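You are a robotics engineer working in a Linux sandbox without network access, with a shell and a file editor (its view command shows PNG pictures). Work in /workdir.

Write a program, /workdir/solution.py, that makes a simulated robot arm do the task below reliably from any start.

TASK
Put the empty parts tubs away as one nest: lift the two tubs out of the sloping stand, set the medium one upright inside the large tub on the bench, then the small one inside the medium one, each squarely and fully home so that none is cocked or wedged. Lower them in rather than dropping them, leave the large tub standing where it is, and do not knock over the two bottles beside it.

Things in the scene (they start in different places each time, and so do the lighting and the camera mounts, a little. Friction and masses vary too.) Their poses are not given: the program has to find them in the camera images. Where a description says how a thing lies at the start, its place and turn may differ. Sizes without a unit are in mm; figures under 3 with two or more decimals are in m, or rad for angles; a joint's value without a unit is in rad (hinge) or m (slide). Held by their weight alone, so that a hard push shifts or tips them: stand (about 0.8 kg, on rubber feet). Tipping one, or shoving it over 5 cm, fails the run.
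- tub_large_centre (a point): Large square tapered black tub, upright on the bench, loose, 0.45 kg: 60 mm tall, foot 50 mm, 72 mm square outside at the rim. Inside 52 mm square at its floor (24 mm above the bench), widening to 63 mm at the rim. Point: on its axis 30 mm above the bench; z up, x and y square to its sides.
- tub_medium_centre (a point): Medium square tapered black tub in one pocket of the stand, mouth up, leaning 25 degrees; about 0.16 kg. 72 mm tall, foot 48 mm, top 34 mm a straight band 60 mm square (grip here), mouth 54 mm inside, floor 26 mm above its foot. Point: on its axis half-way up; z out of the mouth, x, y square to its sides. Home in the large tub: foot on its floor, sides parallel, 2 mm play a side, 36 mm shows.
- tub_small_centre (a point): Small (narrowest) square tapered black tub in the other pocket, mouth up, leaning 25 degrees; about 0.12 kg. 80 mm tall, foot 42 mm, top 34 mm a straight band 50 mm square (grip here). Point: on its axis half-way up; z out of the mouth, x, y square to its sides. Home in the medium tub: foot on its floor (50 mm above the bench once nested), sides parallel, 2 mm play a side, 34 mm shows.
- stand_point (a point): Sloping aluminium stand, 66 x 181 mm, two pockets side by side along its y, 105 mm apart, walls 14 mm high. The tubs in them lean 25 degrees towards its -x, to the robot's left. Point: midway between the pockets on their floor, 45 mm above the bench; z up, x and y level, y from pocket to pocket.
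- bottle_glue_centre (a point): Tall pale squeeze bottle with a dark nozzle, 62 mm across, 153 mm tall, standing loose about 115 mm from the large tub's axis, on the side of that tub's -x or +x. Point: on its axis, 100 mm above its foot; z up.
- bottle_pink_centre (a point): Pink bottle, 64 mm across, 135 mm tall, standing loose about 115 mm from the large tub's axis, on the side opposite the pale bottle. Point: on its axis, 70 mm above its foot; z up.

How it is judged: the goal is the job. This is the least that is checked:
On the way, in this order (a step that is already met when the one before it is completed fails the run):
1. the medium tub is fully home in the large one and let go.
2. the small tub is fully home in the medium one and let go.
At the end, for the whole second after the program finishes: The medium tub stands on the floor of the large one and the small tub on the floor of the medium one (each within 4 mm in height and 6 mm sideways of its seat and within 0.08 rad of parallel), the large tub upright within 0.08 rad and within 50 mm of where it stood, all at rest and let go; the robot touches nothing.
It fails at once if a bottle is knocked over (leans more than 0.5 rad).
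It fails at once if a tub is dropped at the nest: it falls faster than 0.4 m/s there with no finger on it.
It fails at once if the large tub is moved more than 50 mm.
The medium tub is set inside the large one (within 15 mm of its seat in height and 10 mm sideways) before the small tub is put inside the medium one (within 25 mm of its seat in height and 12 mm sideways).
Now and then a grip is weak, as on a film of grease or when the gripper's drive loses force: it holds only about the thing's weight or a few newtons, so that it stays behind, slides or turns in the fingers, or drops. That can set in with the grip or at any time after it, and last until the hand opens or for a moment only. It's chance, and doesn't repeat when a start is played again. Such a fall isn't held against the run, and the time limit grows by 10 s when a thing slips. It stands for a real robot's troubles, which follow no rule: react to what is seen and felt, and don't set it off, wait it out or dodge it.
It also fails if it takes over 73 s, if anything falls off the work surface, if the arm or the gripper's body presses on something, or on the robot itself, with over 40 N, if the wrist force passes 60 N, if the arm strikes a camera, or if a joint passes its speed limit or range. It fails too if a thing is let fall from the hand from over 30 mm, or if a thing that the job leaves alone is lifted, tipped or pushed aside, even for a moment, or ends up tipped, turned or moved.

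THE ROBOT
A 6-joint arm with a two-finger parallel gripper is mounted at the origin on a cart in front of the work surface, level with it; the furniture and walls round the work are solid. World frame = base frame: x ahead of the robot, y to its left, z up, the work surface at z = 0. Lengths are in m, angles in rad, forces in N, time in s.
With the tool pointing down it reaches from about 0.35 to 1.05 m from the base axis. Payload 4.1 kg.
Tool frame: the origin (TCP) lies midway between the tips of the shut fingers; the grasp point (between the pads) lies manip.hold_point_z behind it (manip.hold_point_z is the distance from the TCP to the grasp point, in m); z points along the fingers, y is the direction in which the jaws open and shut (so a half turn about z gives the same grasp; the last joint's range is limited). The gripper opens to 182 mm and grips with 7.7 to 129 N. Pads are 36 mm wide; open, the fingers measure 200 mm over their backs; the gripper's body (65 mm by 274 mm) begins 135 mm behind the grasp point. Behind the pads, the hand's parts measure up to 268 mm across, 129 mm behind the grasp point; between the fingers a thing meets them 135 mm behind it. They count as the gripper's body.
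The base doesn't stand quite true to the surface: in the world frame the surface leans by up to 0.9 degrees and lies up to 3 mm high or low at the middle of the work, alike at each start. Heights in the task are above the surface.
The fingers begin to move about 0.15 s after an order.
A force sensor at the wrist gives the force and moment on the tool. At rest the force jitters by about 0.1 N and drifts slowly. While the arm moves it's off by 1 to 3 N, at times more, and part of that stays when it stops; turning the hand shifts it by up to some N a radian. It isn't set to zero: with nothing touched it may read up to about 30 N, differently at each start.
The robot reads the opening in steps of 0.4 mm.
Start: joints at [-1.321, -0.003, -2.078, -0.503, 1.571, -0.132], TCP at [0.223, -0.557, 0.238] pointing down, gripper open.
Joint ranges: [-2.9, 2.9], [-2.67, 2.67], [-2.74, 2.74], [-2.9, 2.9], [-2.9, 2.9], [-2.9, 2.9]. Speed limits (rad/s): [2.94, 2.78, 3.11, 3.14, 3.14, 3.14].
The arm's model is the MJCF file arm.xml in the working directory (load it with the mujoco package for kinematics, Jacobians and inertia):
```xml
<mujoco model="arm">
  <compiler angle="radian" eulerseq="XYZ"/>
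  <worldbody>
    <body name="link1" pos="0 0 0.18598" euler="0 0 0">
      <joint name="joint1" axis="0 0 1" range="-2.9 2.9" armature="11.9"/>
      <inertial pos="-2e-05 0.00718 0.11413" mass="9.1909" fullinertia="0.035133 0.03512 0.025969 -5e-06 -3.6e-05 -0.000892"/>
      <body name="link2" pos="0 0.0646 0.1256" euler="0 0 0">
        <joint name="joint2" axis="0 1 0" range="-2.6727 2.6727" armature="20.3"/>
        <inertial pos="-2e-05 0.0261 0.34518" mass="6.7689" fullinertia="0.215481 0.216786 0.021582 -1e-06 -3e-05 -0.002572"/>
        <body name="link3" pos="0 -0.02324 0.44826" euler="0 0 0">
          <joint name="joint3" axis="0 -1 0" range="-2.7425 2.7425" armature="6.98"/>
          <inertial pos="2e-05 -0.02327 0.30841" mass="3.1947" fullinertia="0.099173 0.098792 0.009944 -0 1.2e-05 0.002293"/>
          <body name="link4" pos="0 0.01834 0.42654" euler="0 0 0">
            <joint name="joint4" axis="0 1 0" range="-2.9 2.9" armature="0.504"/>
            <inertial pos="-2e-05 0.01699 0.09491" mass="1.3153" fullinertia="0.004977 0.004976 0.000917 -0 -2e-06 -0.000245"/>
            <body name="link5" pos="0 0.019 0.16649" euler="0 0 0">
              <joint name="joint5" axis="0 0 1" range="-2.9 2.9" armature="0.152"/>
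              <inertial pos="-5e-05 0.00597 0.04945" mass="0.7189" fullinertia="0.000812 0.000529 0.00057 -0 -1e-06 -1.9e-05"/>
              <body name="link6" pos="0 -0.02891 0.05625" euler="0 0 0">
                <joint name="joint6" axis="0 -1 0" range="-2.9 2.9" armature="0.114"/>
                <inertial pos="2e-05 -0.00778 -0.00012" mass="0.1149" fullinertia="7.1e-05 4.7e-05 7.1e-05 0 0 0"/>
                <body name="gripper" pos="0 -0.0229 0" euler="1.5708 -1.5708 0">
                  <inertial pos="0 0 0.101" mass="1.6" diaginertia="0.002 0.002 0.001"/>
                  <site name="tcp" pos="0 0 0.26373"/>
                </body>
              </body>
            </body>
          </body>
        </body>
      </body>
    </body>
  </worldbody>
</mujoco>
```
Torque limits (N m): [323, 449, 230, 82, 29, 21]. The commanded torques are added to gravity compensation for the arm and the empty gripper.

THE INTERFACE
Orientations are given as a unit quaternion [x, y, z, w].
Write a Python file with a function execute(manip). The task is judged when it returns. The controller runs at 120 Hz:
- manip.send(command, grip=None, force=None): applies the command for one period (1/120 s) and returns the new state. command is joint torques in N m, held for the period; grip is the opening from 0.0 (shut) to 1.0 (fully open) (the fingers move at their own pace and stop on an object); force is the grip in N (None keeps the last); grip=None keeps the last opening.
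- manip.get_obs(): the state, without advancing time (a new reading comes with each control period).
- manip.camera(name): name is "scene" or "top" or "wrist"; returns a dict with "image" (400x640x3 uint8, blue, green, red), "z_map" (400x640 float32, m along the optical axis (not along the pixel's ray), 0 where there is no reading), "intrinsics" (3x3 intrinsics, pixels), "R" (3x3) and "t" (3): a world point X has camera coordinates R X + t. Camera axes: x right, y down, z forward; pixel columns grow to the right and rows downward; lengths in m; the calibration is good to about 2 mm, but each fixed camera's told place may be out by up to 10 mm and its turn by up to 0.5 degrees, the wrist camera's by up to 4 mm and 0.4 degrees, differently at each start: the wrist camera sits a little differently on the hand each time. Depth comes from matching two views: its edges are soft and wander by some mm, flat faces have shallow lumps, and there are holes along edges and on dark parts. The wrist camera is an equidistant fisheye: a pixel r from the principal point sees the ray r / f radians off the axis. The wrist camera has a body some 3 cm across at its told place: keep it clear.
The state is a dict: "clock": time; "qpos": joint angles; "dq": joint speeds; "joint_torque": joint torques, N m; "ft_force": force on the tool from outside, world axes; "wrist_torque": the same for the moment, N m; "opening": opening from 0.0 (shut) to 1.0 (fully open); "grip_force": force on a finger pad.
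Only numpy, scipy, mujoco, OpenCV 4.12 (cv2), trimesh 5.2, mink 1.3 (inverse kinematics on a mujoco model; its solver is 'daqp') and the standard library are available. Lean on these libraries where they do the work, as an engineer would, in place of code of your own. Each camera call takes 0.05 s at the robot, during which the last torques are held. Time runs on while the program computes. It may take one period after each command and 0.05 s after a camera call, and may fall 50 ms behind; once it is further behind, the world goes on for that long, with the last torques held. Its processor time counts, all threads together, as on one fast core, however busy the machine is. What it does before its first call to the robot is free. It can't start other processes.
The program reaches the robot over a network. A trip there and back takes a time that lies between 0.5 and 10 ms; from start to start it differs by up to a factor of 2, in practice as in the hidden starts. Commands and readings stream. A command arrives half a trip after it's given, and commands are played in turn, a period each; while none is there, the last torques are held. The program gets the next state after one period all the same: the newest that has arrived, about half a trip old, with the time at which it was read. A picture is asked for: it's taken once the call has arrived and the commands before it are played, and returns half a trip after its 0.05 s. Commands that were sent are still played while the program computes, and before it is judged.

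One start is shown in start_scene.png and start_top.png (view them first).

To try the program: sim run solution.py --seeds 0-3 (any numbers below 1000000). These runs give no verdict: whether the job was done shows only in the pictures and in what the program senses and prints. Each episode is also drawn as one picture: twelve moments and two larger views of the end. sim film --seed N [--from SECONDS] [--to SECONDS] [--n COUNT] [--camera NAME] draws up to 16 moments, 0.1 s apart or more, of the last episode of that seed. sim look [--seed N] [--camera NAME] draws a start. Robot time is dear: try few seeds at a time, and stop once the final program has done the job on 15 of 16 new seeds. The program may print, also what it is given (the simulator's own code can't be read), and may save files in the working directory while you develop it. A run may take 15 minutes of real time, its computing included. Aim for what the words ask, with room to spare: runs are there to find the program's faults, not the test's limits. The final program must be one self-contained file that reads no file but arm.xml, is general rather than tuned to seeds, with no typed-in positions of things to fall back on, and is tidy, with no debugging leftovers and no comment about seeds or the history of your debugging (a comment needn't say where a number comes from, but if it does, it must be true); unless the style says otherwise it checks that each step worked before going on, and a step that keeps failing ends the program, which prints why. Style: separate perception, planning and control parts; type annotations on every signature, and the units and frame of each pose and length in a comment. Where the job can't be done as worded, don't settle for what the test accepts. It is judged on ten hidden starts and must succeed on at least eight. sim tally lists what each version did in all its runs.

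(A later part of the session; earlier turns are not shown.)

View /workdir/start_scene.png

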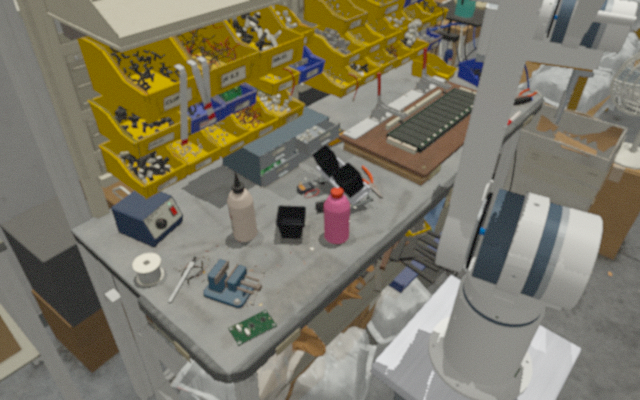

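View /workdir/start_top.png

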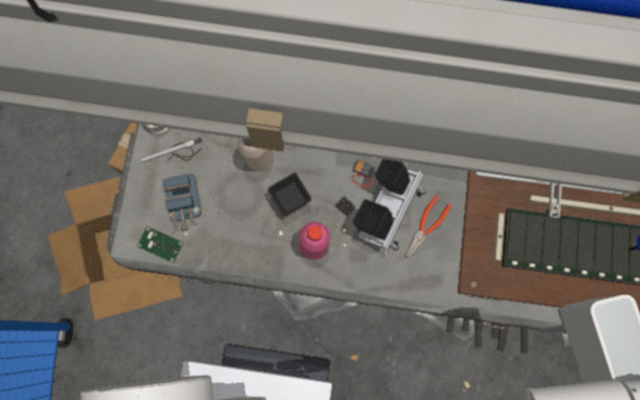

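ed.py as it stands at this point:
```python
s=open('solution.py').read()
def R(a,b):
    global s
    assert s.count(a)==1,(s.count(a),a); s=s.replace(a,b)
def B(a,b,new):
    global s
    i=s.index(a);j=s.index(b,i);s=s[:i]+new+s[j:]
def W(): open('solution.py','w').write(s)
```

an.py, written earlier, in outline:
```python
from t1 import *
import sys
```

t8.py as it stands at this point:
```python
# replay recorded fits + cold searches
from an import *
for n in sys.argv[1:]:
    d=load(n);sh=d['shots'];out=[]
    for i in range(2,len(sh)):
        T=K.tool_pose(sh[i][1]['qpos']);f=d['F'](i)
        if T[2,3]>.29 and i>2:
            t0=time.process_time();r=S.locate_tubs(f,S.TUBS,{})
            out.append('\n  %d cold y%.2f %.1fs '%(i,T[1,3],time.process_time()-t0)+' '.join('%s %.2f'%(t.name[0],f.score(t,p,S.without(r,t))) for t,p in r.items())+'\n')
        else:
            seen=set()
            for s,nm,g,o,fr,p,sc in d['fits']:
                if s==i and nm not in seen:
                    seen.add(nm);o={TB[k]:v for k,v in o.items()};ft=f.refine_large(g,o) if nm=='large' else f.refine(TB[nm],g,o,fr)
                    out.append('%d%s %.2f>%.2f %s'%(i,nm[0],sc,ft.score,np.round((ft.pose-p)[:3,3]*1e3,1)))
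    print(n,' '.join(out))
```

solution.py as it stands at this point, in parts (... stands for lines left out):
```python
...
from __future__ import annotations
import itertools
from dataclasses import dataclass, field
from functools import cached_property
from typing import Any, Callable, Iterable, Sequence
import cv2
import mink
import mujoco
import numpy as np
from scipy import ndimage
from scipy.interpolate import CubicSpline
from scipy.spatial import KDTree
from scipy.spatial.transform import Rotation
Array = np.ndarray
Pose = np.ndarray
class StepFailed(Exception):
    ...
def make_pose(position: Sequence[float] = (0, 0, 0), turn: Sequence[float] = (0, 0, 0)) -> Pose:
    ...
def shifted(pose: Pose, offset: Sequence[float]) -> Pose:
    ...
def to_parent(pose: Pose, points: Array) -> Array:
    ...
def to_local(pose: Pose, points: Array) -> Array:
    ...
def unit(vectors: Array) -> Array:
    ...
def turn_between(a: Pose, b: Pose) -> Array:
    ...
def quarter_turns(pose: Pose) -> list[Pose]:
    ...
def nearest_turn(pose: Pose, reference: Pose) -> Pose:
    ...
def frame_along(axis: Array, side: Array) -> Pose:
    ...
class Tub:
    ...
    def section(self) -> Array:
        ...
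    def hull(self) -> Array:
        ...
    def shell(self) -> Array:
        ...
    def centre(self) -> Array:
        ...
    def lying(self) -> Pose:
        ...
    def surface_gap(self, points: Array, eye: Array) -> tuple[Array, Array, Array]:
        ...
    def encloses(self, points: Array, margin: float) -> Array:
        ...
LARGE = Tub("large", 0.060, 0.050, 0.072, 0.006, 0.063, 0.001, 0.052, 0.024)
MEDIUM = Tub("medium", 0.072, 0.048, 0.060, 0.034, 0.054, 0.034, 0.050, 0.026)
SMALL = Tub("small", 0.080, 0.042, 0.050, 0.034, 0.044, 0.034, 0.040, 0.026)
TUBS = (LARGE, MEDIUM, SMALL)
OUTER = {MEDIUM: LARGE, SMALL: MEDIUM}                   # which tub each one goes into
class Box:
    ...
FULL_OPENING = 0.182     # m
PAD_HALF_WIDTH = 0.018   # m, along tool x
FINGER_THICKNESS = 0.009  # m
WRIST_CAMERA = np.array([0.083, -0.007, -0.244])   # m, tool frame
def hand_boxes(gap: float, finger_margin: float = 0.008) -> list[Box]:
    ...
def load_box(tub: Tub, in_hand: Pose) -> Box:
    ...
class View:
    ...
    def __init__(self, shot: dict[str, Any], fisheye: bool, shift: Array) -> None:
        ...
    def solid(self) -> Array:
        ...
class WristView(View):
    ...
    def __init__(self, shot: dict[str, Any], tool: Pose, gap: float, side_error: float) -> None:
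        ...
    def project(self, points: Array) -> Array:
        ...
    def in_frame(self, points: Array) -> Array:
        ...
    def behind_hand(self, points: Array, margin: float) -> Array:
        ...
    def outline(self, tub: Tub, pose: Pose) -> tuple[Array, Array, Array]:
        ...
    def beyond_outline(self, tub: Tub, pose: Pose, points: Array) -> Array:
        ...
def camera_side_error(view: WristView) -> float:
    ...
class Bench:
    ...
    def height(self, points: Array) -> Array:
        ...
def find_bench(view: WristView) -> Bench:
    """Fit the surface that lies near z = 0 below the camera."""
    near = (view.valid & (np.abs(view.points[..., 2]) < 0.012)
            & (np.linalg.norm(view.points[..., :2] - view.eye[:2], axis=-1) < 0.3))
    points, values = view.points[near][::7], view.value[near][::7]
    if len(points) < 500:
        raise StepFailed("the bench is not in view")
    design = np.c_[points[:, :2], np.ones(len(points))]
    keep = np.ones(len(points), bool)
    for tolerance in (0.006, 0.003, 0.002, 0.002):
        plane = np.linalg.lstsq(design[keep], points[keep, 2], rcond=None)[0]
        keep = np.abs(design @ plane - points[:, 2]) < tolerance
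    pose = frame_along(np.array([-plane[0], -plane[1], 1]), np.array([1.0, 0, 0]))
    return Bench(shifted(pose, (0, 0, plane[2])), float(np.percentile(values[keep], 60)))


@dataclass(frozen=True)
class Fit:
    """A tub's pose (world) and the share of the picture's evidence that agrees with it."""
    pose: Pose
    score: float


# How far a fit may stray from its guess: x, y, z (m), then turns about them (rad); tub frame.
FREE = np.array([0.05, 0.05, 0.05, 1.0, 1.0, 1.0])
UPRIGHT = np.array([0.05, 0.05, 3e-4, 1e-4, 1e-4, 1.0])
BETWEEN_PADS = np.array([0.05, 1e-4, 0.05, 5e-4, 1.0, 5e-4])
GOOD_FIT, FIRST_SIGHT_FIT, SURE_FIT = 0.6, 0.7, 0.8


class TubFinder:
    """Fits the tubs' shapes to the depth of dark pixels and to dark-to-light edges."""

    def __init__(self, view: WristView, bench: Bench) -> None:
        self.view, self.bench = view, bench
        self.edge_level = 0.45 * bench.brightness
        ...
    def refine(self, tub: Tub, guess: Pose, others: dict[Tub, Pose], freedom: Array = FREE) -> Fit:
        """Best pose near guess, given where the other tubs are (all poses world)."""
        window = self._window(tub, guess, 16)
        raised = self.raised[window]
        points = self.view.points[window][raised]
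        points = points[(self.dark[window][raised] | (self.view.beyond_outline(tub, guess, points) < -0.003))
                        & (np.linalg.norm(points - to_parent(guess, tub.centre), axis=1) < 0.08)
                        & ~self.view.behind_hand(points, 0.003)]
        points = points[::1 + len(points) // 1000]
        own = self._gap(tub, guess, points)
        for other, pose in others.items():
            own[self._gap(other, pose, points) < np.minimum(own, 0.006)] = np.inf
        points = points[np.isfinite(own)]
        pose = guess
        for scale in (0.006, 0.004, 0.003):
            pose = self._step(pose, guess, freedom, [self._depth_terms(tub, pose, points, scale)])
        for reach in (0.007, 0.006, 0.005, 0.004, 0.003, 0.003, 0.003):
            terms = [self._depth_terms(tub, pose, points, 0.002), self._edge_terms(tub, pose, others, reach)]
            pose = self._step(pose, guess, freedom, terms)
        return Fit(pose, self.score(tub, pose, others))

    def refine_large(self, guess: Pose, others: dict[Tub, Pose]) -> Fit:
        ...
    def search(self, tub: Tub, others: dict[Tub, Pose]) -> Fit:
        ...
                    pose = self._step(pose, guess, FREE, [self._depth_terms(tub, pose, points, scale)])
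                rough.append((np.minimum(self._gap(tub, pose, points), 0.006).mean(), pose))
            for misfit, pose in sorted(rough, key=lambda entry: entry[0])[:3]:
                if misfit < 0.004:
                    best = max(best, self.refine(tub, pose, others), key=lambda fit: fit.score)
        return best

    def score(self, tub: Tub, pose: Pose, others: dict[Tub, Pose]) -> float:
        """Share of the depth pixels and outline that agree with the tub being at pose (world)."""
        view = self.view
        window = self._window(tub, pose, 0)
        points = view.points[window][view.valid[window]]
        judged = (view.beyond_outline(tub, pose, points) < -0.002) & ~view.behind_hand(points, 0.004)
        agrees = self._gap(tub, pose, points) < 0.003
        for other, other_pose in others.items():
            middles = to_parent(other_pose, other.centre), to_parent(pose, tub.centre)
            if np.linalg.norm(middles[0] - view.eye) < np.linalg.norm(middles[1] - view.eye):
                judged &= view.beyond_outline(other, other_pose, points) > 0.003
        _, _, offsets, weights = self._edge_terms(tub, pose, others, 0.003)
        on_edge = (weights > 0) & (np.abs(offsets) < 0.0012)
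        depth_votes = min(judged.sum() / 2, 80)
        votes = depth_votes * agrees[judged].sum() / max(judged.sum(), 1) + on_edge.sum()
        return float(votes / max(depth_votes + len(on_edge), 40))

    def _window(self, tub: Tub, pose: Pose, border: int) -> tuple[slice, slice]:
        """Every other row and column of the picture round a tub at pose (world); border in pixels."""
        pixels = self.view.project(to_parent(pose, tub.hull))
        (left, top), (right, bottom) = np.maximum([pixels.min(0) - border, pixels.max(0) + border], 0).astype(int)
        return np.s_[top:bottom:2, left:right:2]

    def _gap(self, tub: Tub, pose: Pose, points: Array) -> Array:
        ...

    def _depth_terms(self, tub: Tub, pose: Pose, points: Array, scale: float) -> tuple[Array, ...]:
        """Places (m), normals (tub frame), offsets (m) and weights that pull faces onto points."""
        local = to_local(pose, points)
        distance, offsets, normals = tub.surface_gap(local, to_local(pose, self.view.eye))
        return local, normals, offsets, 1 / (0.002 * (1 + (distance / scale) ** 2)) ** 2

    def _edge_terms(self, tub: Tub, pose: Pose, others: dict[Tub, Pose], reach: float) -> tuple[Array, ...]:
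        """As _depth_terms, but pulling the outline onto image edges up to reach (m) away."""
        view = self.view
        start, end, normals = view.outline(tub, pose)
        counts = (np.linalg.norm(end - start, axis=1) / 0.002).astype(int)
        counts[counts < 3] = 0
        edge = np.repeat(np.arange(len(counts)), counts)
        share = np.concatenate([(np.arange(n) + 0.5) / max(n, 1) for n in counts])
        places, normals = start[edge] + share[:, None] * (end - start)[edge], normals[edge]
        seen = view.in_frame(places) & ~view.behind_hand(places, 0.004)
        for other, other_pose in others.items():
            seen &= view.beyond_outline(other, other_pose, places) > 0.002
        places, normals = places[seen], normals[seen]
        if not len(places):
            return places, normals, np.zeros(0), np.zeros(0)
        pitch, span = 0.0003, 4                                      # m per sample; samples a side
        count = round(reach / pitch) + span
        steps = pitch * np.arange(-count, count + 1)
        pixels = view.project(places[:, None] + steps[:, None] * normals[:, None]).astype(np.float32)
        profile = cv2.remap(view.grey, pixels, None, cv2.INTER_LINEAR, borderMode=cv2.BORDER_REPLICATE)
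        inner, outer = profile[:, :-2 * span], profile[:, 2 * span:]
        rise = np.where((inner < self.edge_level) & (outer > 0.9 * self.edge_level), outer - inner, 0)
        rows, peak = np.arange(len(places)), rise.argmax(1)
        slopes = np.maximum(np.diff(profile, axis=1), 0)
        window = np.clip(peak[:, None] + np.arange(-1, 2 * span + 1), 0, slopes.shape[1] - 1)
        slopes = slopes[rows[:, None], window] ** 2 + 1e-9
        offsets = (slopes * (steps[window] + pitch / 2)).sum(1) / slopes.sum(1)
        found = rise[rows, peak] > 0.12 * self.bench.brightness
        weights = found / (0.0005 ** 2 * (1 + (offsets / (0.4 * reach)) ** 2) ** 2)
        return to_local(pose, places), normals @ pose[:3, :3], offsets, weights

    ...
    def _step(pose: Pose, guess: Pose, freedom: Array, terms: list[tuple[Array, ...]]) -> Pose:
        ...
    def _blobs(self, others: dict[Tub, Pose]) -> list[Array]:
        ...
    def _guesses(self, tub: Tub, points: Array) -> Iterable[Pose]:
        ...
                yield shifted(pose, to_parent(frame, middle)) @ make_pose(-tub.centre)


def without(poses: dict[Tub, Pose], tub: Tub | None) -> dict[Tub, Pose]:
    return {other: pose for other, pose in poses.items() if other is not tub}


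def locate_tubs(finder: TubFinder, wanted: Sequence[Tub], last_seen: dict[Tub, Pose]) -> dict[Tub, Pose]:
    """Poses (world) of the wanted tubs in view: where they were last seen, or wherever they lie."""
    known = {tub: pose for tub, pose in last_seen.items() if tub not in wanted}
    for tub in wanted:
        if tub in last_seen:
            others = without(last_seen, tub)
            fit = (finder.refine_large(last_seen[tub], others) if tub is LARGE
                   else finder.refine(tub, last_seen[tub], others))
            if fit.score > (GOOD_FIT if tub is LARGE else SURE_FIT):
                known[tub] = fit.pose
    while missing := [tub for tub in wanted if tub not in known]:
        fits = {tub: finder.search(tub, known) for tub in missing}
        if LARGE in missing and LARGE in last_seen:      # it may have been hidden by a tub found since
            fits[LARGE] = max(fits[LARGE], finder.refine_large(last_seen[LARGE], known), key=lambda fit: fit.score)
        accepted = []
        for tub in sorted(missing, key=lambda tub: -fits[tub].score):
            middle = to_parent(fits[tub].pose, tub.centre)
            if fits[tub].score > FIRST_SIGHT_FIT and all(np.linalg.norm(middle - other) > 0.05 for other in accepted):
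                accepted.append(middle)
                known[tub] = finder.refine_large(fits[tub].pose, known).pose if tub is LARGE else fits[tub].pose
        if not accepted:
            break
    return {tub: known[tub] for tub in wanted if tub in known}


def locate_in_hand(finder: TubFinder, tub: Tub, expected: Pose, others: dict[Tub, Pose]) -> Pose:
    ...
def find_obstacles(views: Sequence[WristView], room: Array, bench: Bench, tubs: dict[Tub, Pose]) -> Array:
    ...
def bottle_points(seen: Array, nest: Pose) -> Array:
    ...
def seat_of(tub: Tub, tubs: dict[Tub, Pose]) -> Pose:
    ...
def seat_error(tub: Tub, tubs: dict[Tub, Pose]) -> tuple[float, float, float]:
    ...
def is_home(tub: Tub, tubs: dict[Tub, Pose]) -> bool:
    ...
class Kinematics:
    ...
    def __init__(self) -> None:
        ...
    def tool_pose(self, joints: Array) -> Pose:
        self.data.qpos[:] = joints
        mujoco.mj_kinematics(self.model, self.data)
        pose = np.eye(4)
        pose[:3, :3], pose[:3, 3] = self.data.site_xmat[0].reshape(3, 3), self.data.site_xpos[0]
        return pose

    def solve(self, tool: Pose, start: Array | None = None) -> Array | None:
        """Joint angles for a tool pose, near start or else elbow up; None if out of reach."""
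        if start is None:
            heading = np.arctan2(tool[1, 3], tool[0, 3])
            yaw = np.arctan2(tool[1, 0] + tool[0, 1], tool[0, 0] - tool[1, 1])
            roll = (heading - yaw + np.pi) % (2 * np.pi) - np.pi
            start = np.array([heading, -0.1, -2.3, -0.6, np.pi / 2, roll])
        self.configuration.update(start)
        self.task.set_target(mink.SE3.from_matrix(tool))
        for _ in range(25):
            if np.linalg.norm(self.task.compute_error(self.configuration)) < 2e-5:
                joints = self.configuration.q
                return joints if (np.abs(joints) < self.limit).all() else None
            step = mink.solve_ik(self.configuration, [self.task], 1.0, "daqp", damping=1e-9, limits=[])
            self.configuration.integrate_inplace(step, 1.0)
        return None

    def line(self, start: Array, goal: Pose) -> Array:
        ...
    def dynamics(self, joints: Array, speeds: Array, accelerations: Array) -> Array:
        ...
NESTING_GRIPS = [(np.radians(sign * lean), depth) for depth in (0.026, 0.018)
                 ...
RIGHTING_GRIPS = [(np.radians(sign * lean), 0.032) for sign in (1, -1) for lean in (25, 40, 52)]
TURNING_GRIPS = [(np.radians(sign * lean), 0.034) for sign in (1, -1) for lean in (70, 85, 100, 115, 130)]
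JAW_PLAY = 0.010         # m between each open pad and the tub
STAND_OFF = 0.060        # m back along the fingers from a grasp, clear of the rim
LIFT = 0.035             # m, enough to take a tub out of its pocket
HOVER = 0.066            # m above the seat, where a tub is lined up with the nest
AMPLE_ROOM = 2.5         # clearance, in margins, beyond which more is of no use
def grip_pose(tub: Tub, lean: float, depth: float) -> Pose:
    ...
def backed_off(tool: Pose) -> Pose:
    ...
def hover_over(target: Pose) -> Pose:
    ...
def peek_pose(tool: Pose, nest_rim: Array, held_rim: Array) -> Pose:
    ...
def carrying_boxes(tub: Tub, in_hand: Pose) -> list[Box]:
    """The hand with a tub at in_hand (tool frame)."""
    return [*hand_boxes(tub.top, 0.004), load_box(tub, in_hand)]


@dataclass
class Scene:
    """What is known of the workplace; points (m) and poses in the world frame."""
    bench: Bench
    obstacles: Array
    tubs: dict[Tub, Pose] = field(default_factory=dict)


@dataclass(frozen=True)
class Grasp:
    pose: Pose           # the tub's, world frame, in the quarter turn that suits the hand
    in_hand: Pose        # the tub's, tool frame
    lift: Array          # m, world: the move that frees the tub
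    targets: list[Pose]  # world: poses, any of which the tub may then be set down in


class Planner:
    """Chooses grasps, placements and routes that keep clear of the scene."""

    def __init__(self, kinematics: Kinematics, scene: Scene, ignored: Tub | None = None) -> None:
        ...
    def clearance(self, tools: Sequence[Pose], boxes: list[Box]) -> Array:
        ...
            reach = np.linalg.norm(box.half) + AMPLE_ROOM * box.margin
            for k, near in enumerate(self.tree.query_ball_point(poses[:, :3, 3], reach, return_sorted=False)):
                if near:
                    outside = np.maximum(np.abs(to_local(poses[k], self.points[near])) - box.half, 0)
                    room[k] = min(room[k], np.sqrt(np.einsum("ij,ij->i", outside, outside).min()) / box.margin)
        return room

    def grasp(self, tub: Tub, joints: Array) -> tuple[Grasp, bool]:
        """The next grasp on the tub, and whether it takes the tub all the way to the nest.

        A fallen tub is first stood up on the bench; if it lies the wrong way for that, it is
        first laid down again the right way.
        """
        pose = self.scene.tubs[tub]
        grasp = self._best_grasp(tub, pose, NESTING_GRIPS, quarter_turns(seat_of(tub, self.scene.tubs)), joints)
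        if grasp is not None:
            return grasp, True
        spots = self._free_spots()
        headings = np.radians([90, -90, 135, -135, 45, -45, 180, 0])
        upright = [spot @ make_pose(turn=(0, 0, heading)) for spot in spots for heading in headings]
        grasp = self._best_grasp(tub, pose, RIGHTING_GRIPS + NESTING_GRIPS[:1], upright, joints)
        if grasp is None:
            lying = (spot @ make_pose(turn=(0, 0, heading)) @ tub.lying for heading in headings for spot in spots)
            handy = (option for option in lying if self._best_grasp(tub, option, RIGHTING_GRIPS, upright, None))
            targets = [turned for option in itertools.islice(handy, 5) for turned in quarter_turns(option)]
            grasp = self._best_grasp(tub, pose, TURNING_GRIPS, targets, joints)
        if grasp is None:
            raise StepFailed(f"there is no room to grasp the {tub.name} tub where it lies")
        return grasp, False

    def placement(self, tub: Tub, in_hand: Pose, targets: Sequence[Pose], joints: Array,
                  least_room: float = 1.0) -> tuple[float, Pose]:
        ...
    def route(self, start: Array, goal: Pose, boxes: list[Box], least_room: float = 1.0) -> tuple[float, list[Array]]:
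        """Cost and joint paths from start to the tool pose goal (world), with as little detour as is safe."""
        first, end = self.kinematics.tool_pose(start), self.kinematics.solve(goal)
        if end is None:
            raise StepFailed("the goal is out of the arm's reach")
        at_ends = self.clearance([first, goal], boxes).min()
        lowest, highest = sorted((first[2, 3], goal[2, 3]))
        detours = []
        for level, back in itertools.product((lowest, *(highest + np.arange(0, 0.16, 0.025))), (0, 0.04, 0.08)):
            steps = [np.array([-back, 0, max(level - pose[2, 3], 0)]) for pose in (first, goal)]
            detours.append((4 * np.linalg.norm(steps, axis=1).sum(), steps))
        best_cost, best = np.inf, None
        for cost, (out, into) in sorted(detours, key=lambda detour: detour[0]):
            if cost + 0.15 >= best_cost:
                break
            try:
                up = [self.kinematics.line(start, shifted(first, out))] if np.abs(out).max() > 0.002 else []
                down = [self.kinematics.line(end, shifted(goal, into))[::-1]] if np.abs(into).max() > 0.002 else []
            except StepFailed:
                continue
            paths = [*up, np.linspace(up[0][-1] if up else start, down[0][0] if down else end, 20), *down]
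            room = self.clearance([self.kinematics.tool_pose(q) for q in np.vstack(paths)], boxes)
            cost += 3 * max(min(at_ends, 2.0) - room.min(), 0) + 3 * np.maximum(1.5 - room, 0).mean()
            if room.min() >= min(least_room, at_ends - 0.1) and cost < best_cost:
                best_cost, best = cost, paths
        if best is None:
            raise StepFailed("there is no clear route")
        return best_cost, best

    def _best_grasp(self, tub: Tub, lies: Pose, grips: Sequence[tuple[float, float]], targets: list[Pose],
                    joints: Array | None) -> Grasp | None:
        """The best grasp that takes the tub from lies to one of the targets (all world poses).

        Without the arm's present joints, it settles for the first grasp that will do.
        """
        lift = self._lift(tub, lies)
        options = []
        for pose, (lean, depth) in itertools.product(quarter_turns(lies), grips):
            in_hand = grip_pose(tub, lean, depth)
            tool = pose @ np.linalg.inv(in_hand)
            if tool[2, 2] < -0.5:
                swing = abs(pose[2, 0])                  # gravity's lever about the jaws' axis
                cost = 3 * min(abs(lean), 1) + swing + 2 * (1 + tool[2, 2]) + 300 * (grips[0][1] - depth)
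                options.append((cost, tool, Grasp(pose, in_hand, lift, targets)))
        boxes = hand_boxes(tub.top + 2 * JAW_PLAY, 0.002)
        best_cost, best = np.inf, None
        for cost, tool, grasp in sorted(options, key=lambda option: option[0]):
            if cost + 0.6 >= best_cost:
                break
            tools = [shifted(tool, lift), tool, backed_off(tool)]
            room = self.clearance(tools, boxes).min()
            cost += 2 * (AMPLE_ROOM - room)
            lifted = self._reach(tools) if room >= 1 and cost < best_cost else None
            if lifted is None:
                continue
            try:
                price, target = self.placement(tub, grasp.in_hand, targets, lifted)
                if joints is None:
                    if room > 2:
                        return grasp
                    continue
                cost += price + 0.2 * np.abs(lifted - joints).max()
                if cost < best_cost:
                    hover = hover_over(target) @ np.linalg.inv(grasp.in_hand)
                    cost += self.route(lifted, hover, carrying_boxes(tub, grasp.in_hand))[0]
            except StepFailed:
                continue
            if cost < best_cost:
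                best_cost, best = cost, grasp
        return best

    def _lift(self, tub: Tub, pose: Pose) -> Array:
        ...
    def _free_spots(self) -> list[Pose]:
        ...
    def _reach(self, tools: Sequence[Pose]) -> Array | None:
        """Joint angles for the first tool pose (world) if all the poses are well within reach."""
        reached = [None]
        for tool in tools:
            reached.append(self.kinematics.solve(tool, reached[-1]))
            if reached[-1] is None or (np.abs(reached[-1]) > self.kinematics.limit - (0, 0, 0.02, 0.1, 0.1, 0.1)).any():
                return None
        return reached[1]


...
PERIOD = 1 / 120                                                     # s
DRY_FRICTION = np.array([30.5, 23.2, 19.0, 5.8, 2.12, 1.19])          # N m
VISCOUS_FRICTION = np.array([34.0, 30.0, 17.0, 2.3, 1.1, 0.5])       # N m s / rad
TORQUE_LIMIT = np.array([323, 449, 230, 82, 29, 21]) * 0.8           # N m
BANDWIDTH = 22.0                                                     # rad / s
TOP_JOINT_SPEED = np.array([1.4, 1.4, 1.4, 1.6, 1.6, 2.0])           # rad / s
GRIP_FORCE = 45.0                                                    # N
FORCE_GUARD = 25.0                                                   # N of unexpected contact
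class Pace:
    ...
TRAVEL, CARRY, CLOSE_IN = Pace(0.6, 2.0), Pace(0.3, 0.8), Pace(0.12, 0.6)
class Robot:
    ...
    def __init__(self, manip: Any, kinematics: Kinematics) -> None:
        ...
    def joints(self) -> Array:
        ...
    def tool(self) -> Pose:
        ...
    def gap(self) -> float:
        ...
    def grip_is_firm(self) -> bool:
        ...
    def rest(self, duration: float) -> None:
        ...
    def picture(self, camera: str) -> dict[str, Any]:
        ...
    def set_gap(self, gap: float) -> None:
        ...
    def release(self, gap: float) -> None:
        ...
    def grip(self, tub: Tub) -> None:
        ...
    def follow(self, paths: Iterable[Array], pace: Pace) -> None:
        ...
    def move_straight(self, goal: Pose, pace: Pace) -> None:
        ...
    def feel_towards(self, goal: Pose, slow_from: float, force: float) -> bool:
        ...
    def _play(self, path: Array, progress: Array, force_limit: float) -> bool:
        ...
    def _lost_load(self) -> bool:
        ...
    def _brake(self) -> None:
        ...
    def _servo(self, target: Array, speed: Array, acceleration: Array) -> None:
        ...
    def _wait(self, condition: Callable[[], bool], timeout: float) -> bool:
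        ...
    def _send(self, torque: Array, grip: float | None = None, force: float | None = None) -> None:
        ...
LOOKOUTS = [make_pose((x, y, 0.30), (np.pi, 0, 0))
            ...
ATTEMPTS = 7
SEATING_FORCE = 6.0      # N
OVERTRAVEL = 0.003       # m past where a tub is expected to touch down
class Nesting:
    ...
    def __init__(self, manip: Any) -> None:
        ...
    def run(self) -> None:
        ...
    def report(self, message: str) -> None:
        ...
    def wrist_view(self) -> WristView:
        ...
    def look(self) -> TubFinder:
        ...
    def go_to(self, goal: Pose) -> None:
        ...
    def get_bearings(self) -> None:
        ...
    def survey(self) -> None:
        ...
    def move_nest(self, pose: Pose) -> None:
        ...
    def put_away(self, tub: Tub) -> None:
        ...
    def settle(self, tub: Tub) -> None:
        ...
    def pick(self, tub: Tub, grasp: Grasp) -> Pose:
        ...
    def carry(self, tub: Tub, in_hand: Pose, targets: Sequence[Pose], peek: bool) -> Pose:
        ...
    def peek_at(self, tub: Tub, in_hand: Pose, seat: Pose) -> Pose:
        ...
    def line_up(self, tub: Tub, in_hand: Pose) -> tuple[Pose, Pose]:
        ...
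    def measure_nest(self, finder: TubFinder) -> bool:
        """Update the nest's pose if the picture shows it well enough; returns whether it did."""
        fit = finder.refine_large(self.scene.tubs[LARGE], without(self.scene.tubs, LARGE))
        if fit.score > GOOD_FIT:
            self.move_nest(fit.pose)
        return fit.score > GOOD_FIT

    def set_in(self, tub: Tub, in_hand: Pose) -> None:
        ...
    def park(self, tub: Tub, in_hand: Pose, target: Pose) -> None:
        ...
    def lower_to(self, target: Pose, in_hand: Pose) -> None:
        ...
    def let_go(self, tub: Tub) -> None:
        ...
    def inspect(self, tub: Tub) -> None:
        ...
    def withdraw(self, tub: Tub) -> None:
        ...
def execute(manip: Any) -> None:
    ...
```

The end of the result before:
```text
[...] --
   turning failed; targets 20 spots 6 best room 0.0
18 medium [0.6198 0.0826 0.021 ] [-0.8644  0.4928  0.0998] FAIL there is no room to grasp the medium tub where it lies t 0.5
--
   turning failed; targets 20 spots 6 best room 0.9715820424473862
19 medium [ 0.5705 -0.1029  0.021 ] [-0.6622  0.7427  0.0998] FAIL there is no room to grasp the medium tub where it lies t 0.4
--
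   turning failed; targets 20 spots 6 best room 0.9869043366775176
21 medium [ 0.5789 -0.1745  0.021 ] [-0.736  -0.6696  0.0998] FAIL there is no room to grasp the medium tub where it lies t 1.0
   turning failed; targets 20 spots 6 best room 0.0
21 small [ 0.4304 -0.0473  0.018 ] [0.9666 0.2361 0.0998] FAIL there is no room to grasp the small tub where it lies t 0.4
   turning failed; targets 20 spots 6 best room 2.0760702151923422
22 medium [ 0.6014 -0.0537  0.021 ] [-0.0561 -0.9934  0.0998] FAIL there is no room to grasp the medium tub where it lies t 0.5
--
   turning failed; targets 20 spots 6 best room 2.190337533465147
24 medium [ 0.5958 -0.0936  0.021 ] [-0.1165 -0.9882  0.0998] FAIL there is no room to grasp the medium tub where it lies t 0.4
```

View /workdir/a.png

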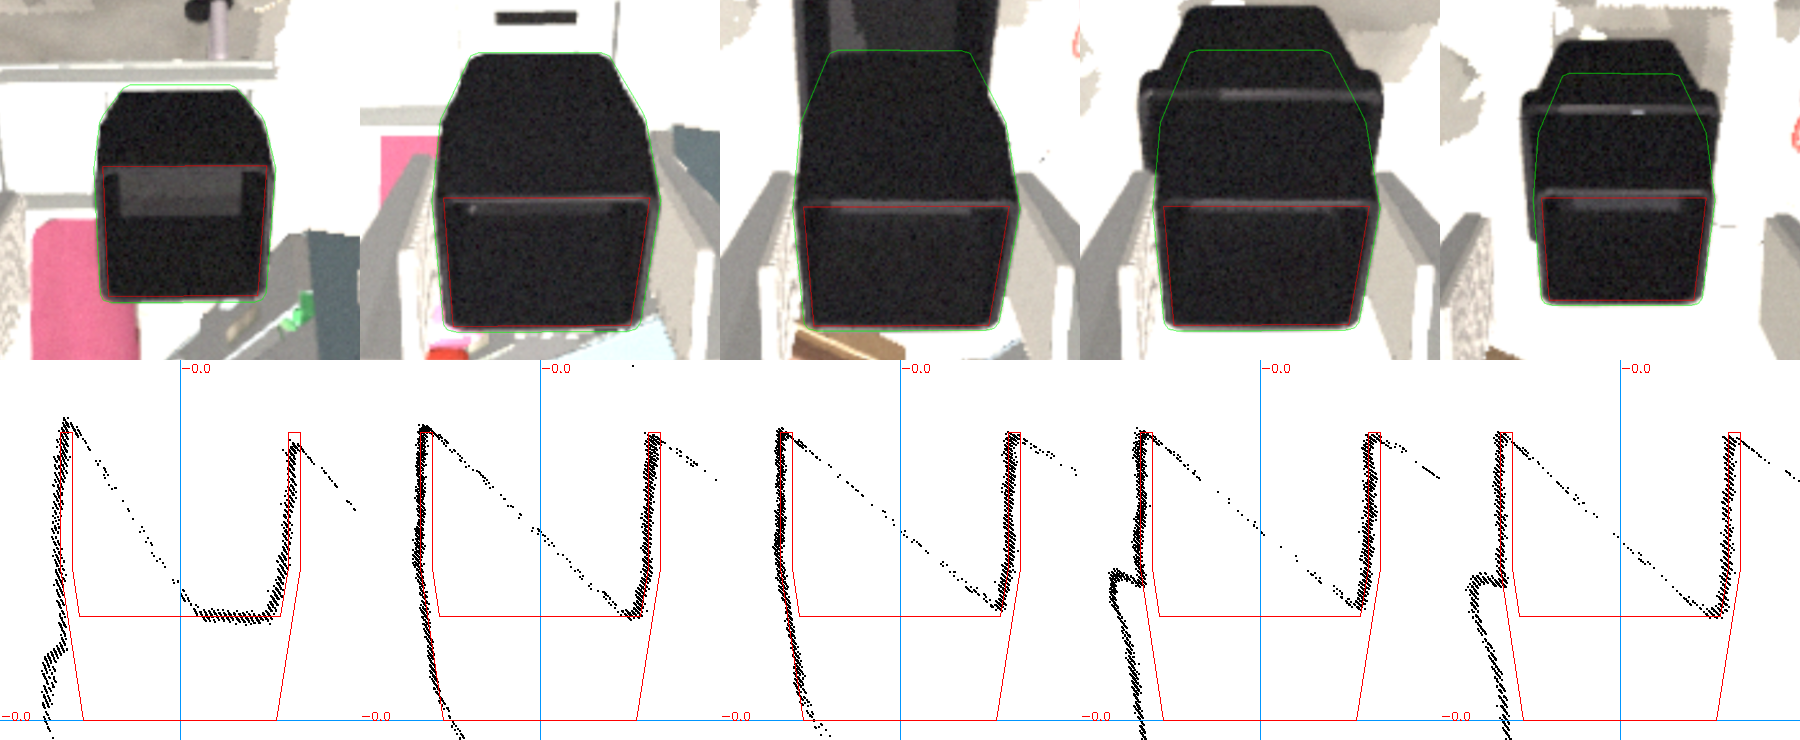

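```bash
cd /workdir; export OMP_NUM_THREADS=1 OPENBLAS_NUM_THREADS=1; python - <<'E'
from ed import *
R('''        points = points[::1 + len(points) // 1000]
''','''        points = points[::1 + len(points) // 1000]
        sunk = POCKET_DEPTH if freedom is FREE and guess[2, 2] > 0.8 else -np.inf
        points = points[to_local(guess, points)[:, 2] > sunk]
''')
R('''            terms = [self._depth_terms(tub, pose, points, 0.002), self._edge_terms(tub, pose, others, reach)]
            pose = self._step(pose, guess, freedom, terms)
        return Fit(pose, self.score(tub, pose, others))''','''            edges = self._edge_terms(tub, pose, others, reach, sunk)
            pose = self._step(pose, guess, freedom, [self._depth_terms(tub, pose, points, 0.002), edges])
        _, normals, offsets, weights = self._edge_terms(tub, pose, others, 0.003, sunk)
        on_edge = (weights > 0) & (np.abs(offsets) < 0.0012)
        agreeing = self._agreeing_pixels(tub, pose, others)
        depth_votes = min(len(agreeing) / 2, 80)
        votes = depth_votes * agreeing.sum() / max(len(agreeing), 1) + on_edge.sum()
        pinned = (normals[on_edge, :2] ** 2).sum(0).min() > 6
        return Fit(pose, float(votes / max(depth_votes + len(on_edge), 40)), bool(pinned))''')
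R('''    def score(self, tub: Tub, pose: Pose, others: dict[Tub, Pose]) -> float:
        """Share of the depth pixels and outline that agree with the tub being at pose (world)."""''','''    def _agreeing_pixels(self, tub: Tub, pose: Pose, others: dict[Tub, Pose]) -> Array:
        """For each depth pixel that should show the tub at pose (world), whether it does."""''')
R("        agrees = self._gap(tub, pose, points) < 0.003\n","")
B('''        _, _, offsets, weights = self._edge_terms(tub, pose, others, 0.003)
        on_edge = (weights > 0) & (np.abs(offsets) < 0.0012)
        depth_votes = min(judged''','    def _window','''        return self._gap(tub, pose, points[judged]) < 0.003

''')
R('''reach: float) -> tuple[Array, ...]:
        """As _depth_terms, but pulling the outline onto image edges up to reach (m) away."""''','''reach: float,
                    sunk: float) -> tuple[Array, ...]:
        """As _depth_terms, but pulling the outline above height sunk (m) onto edges up to reach (m) away."""''')
R("seen = view.in_frame(places) & ~view.behind_hand(places, 0.004)","seen = view.in_frame(places) & ~view.behind_hand(places, 0.004) & (to_local(pose, places)[:, 2] > sunk)")
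R('''    """A tub's pose (world) and the share of the picture's evidence that agrees with it."""
    pose: Pose
    score: float
''','''    pose: Pose           # the tub's, world frame
    score: float         # share of the depth pixels and outline that agree with it
    pinned: bool = False  # whether edges were found across both its x and its y
''')
R("GOOD_FIT, FIRST_SIGHT_FIT, SURE_FIT = 0.6, 0.7, 0.8\n","GOOD_FIT, FIRST_SIGHT_FIT, SURE_FIT = 0.6, 0.7, 0.8\nPOCKET_DEPTH = 0.018     # m of a standing tub's foot that a pocket's wall may hide\n")
R('''        if fit.score > GOOD_FIT:
            self.move_nest(fit.pose)
        return fit.score > GOOD_FIT''','''        seen = fit.score > GOOD_FIT and fit.pinned
        if seen:
            self.move_nest(fit.pose)
        return seen''')
B('def locate_tubs','    while missing','''def locate_tubs(finder: TubFinder, wanted: Sequence[Tub], last_seen: dict[Tub, Pose]) -> dict[Tub, Pose]:
    """Poses (world) of the wanted tubs in view: where last seen, in the nest, or wherever they lie."""
    known = {tub: pose for tub, pose in last_seen.items() if tub not in wanted}
    for tub in reversed(wanted):
        if tub is LARGE and tub in last_seen:
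            fit = finder.refine_large(last_seen[tub], known)
            if fit.score > GOOD_FIT and fit.pinned:
                known[tub] = fit.pose
        elif tub in last_seen:
            others = {LARGE: last_seen[LARGE]} | known
            guesses = [last_seen[tub], *([seat_of(tub, others)] if OUTER[tub] in others else [])]
            fit = max((finder.refine(tub, guess, others) for guess in guesses), key=lambda fit: fit.score)
            if fit.score > SURE_FIT:
                known[tub] = fit.pose
''')
R('''        fits = {tub: finder.search(tub, known) for tub in missing}
''','''        fits = {tub: finder.search(tub, known) for tub in missing}
''')
# planner
B('''
        Without the arm's present joints''','        lift = self._lift(tub, lies)','''"""
''')
R("                    joints: Array | None) -> Grasp | None:","                    joints: Array) -> Grasp | None:")
R('''                if joints is None:
                    if room > 2:
                        return grasp
                    continue
''','')
R("RIGHTING_GRIPS, upright, None))","RIGHTING_GRIPS, upright, joints))")
R("islice(handy, 5)","islice(handy, 8)")
R('''            detours.append((4 * np.linalg.norm(steps, axis=1).sum(), steps))
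''','''            detours.append((4 * np.linalg.norm(steps, axis=1).sum(), steps))
        for back in (0.06, 0.12):
            detours.append((10 * back, [(0, 0, 0.04) - back * pose[:3, 2] for pose in (first, goal)]))
''')
R('''            room = self.clearance([self.kinematics.tool_pose(q) for q in np.vstack(paths)], boxes)
''','''            room = np.minimum(self.clearance([self.kinematics.tool_pose(q) for q in np.vstack(paths)], boxes),
                              self.wrist_clearance(np.vstack(paths)))
''')
R('''    def grasp(self, tub: Tub, joints''','''    def wrist_clearance(self, path: Array) -> Array:
        """For each row of joint angles (rad), the gap between the wrist's links and the scene, in margins."""
        radius, margin = 0.06, 0.015                     # m
        axes = np.array([self.kinematics.wrist_axis(joints) for joints in path])
        gaps = np.minimum(self.tree.query(axes, distance_upper_bound=0.1)[0], axes[..., 2] - 0.05) - radius
        return np.minimum(gaps.min(1) / margin, AMPLE_ROOM)

    def grasp(self, tub: Tub, joints''')
R('''    def solve(self''','''    def wrist_axis(self, joints: Array) -> Array:
        """Points (m, world) along the links between the forearm and the hand."""
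        self.tool_pose(joints)
        return np.linspace(self.data.body("link4").xpos, self.data.body("link6").xpos, 6)

    def solve(self''')
R('''                return None
        return reached[1]''','''                return None
        return reached[1] if self.wrist_clearance(np.array(reached[1:])).min() >= 1 else None''')
W()
E
cat >> t1.py <<'E'
E
sed -i 's/f.score(t,p,S.without(r,t))/f.refine(t,p,S.without(r,t),S.UPRIGHT if t is S.LARGE else S.FREE).score/' t8.py
cat > t10.py <<'E'
from an import *
for n in sys.argv[1:]:
    d=load(n);sh=d['shots'];out=[];r=None;done=set()
    for i in range(3,len(sh)):
        T=K.tool_pose(sh[i][1]['qpos']);f=d['F'](i);tilt=lambda p:np.degrees(np.arccos(p[:3,2]@d['b'].pose[:3,2]))
        if T[2,3]>.29 and i<5:
            r=S.locate_tubs(f,S.TUBS,{});out.append('cold '+' '.join('%.1f'%tilt(p) for p in r.values()))
        elif T[2,3]>.29 and i>6:
            last=dict(r0=r,r1=r)[n] if n in('r0','r1') else r
            nested=[S.MEDIUM] if n!='r0' else [];last=dict(last)
            if nested: last[S.MEDIUM]=S.seat_of(S.MEDIUM,last)
            x=S.locate_tubs(f,[t for t in S.TUBS if t not in nested],last);out.append('\n   re%d '%i+' '.join('%s %s'%(t.name[0],p[:3,3]) for t,p in x.items()))
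        else:
          for s,nm,g,o,fr,p,sc in d['fits']:
            if s==i and nm=='large':
                ft=f.refine_large(g,{TB[k]:v for k,v in o.items()});out.append('L%.2f%s'%(ft.score,'+' if ft.pinned else '-'))
            elif s==i and nm not in done and i>3 and T[2,3]<.29:
                done.add(nm);ft=f.refine(TB[nm],r[TB[nm]],S.without(r,TB[nm]) if nm=='medium' else {});out.append('pre %s %.1f (%.2f)'%(nm[0],tilt(ft.pose),ft.score))
    print(n,' | '.join(out))
E
python t10.py r0 r1 r2 r3 > o3 & python t10.py r4 r5 r6 r7 > o4 & python t5.py norm 0 > o1 & python t5b.py fall 1 > o2; wait; cat o3 o4; tail -1 o1; cut -c1-130 o2 | grep -v FAIL
```

```text
r0 cold 0.0 21.7 26.1 | pre m 25.8 (0.97) | L0.87+ | L0.99+ | pre s 25.0 (0.98) | 
   re11 l [ 0.4941 -0.2458 -0.0013] m [ 0.4945 -0.2466  0.0228] s [0.5898 0.0906 0.0243] | 
   re12 l [ 0.4949 -0.2464 -0.0018] m [ 0.4947 -0.2455  0.0216] s [0.59   0.0912 0.0235] | 
   re13 l [ 0.4942 -0.2457 -0.0014] m [ 0.4945 -0.2457  0.0226] s [0.5894 0.0903 0.0253] | 
   re14 l [ 0.4942 -0.2457 -0.0013] m [ 0.4961 -0.2455  0.0228] s [0.5896 0.0904 0.0249] | 
   re15 l [ 0.4941 -0.2456 -0.0012] m [ 0.4958 -0.2452  0.0229] s [0.5895 0.0904 0.0249]
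r1 cold 0.0 23.8 23.9 | pre m 25.2 (0.98) | L0.85+ | L0.92+ | pre s 26.7 (0.98) | L0.99+ | L0.92+ | 
   re14 l [0.5178 0.0251 0.0006] s [0.5205 0.0258 0.0505] | 
   re15 l [ 0.5194  0.0262 -0.0005] s [0.5233 0.028  0.0497] | 
   re16 l [0.5183 0.0267 0.0016] s [0.5217 0.0223 0.0495] | L0.98+ | L0.98+
r2 cold 0.0 25.6 25.8 | cold 0.0 24.5 25.5 | pre m 25.1 (0.94) | L0.79- | L0.83+ | pre s 24.8 (0.97) | L0.99+ | L0.99+
r3 cold 0.0 23.5 23.6 | cold 0.0 24.1 22.7 | pre m 25.2 (0.95) | L0.85+ | L0.88+ | pre s 24.5 (0.97) | L0.97+ | L0.96+
r4 cold 0.0 22.6 23.1 | cold 0.0 23.0 23.7 | pre m 25.6 (0.92) | L0.87+ | L0.93+ | L0.78+ | pre s 24.9 (0.98) | L0.99+ | L0.99+
r5 cold 0.0 25.5 24.2 | cold 0.0 23.9 25.8 | pre m 24.8 (0.97) | L0.84+ | L0.97+ | pre s 24.8 (0.97) | L0.76- | 
   re14 l [ 0.4944 -0.2462 -0.0014] s [ 0.4968 -0.2456  0.0489] | 
   re15 l [ 0.4953 -0.2459 -0.0011] s [ 0.4972 -0.2466  0.0492]
r6 cold 0.0 25.3 24.7 | cold 0.0 24.2 22.8 | pre m 25.7 (0.96) | L0.84+ | L0.86+ | pre s 26.1 (0.98) | L0.99+ | L1.00+
r7 cold 0.0 25.0 23.9 | cold 0.0 24.4 24.1 | pre m 22.0 (0.96) | L0.90+ | L0.85+ | pre s 24.0 (0.95) | 
   re12 l [ 0.5473  0.0815 -0.0011] s [ 0.5264 -0.188   0.0393] | 
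   re13 l [ 0.5461  0.0806 -0.0009] s [ 0.5242 -0.1888  0.0392] | L0.96+ | L1.00+
50 50
0 medium 1 [ 0.4257 -0.1446] lean -25 swing 0.99 room 2.5 seatcost 0.4 route 1.7 segs 3/3 top 0.29 q3 -2.64 t 4.36
   turning failed; targets 32 spots 6 best room 0.5748746240149546
   turning failed; targets 32 spots 6 best room 0.0
   turning failed; targets 32 spots 6 best room 2.5
2 medium 2 [0.4  0.11] lean   0 swing 0.00 room 2.5 seatcost 0.2 route 2.5 segs 3/2 top 0.14 q3 -2.66 t 4.30
2 small 1 [ 0.4 -0.3] lean   0 swing 0.01 room 2.5 seatcost 0.1 route 2.5 segs 3/2 top 0.17 q3 -2.46 t 0.47
3 medium 2 [ 0.41 -0.32] lean   0 swing 0.01 room 2.5 seatcost 0.1 route 2.5 segs 3/2 top 0.14 q3 -2.42 t 4.08
3 small 2 [ 0.4  -0.08] lean -12 swing 0.01 room 2.5 seatcost 0.1 route 2.5 segs 3/2 top 0.18 q3 -2.47 t 3.80
4 medium 2 [ 0.47 -0.12] lean   0 swing 0.01 room 2.5 seatcost 0.2 route 2.5 segs 3/2 top 0.14 q3 -2.50 t 4.79
4 small 1 [ 0.5002 -0.08  ] lean  40 swing 1.00 room 2.3 seatcost 0.4 route 2.5 segs 3/3 top 0.28 q3 -2.35 t 6.87
5 medium 2 [0.59 0.15] lean  12 swing 0.01 room 2.5 seatcost 0.2 route 2.0 segs 3/3 top 0.14 q3 -2.52 t 6.32
5 small 1 [ 0.4102 -0.26  ] lean  40 swing 1.00 room 2.3 seatcost 0.7 route 2.5 segs 1/3 top 0.27 q3 -2.18 t 3.68
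6 medium 1 [ 0.4003 -0.024 ] lean -40 swing 0.99 room 1.7 seatcost 0.6 route 2.5 segs 1/3 top 0.25 q3 -2.64 t 2.68
6 small 2 [ 0.4  -0.06] lean  12 swing 0.00 room 2.5 seatcost 0.2 route 2.5 segs 3/2 top 0.18 q3 -2.62 t 1.96
7 medium 1 [ 0.5203 -0.274 ] lean -40 swing 0.99 room 2.5 seatcost 3.3 route 2.1 segs 2/3 top 0.30 q3 -2.60 t 2.56
7 small 1 [ 0.4602 -0.02  ] lean -40 swing 1.00 room 2.3 seatcost 0.4 route 2.2 segs 1/3 top 0.27 q3 -2.56 t 1.16
   turning failed; targets 32 spots 6 best room 1.6282366141467322
   turning failed; targets 32 spots 6 best room 0.0
   turning failed; targets 32 spots 6 best room 0.0
   turning failed; targets 32 spots 6 best room 0.0
   turning failed; targets 28 spots 6 best room 0.0
   turning failed; targets 24 spots 6 best room 2.5
   turning failed; targets 32 spots 6 best room 0.9660326326668602
11 small 1 [0.4002 0.05  ] lean  40 swing 1.00 room 2.5 seatcost 0.5 route 2.5 segs 1/3 top 0.27 q3 -2.54 t 1.91
12 medium 0 [ 0.5018 -0.008 ] lean  40 swing 1.00 room 2.1 seatcost 0.4 route 2.5 segs 1/3 top 0.27 q3 -2.64 t 0.10
12 small 1 [ 0.5999 -0.03  ] lean  25 swing 0.01 room 2.5 seatcost 0.2 route 2.0 segs 2/3 top 0.27 q3 -2.54 t 0.33
13 medium 1 [0.4003 0.146 ] lean -40 swing 0.99 room 2.5 seatcost 1.0 route 2.5 segs 3/3 top 0.21 q3 -2.63 t 5.42
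   turning failed; targets 32 spots 6 best room 0.33426730878909033
14 medium 2 [ 0.41 -0.13] lean   0 swing 0.01 room 2.5 seatcost 0.1 route 2.5 segs 3/2 top 0.14 q3 -2.63 t 1.25
14 small 1 [ 0.4002 -0.23  ] lean -25 swing 1.00 room 1.6 seatcost 0.4 route 2.5 segs 3/3 top 0.27 q3 -2.69 t 0.91
   turning failed; targets 32 spots 6 best room 0.0
   turning failed; targets 32 spots 6 best room 0.9916527423456075
16 small 1 [ 0.46 -0.12] lean   0 swing 0.01 room 2.5 seatcost 0.2 route 2.5 segs 3/2 top 0.17 q3 -2.52 t 0.18
   turning failed; targets 32 spots 6 best room 2.0457305823947505
17 small 1 [ 0.5202 -0.03  ] lean -40 swing 1.00 room 2.4 seatcost 0.4 route 2.5 segs 3/3 top 0.28 q3 -2.65 t 1.56
   turning failed; targets 32 spots 6 best room 0.0
18 small 2 [0.53 0.13] lean   0 swing 0.01 room 2.5 seatcost 0.2 route 1.9 segs 3/2 top 0.17 q3 -2.35 t 3.84
   turning failed; targets 32 spots 6 best room 0.9715820424473862
19 small 0 [ 0.47   -0.0342] lean  40 swing 1.00 room 2.5 seatcost 0.7 route 2.5 segs 3/3 top 0.26 q3 -2.47 t 0.11
20 medium 1 [ 0.4257 -0.1146] lean -25 swing 0.99 room 2.5 seatcost 0.4 route 2.4 segs 3/3 top 0.29 q3 -2.67 t 3.87
20 small 1 [ 0.4002 -0.26  ] lean  40 swing 1.00 room 2.3 seatcost 0.5 route 2.4 segs 3/3 top 0.28 q3 -2.63 t 3.86
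   turning failed; targets 32 spots 6 best room 0.9869043366775176
   turning failed; targets 32 spots 6 best room 0.0
   turning failed; targets 32 spots 6 best room 2.0760702151923422
22 small 1 [ 0.4602 -0.14  ] lean -40 swing 1.00 room 2.5 seatcost 0.4 route 2.0 segs 3/3 top 0.23 q3 -2.55 t 4.13
   turning failed; targets 32 spots 6 best room 2.190337533465147
24 small 2 [0.4 0.1] lean   0 swing 0.01 room 2.5 seatcost 0.2 route 2.5 segs 2/2 top 0.18 q3 -2.66 t 1.83
27 48
```

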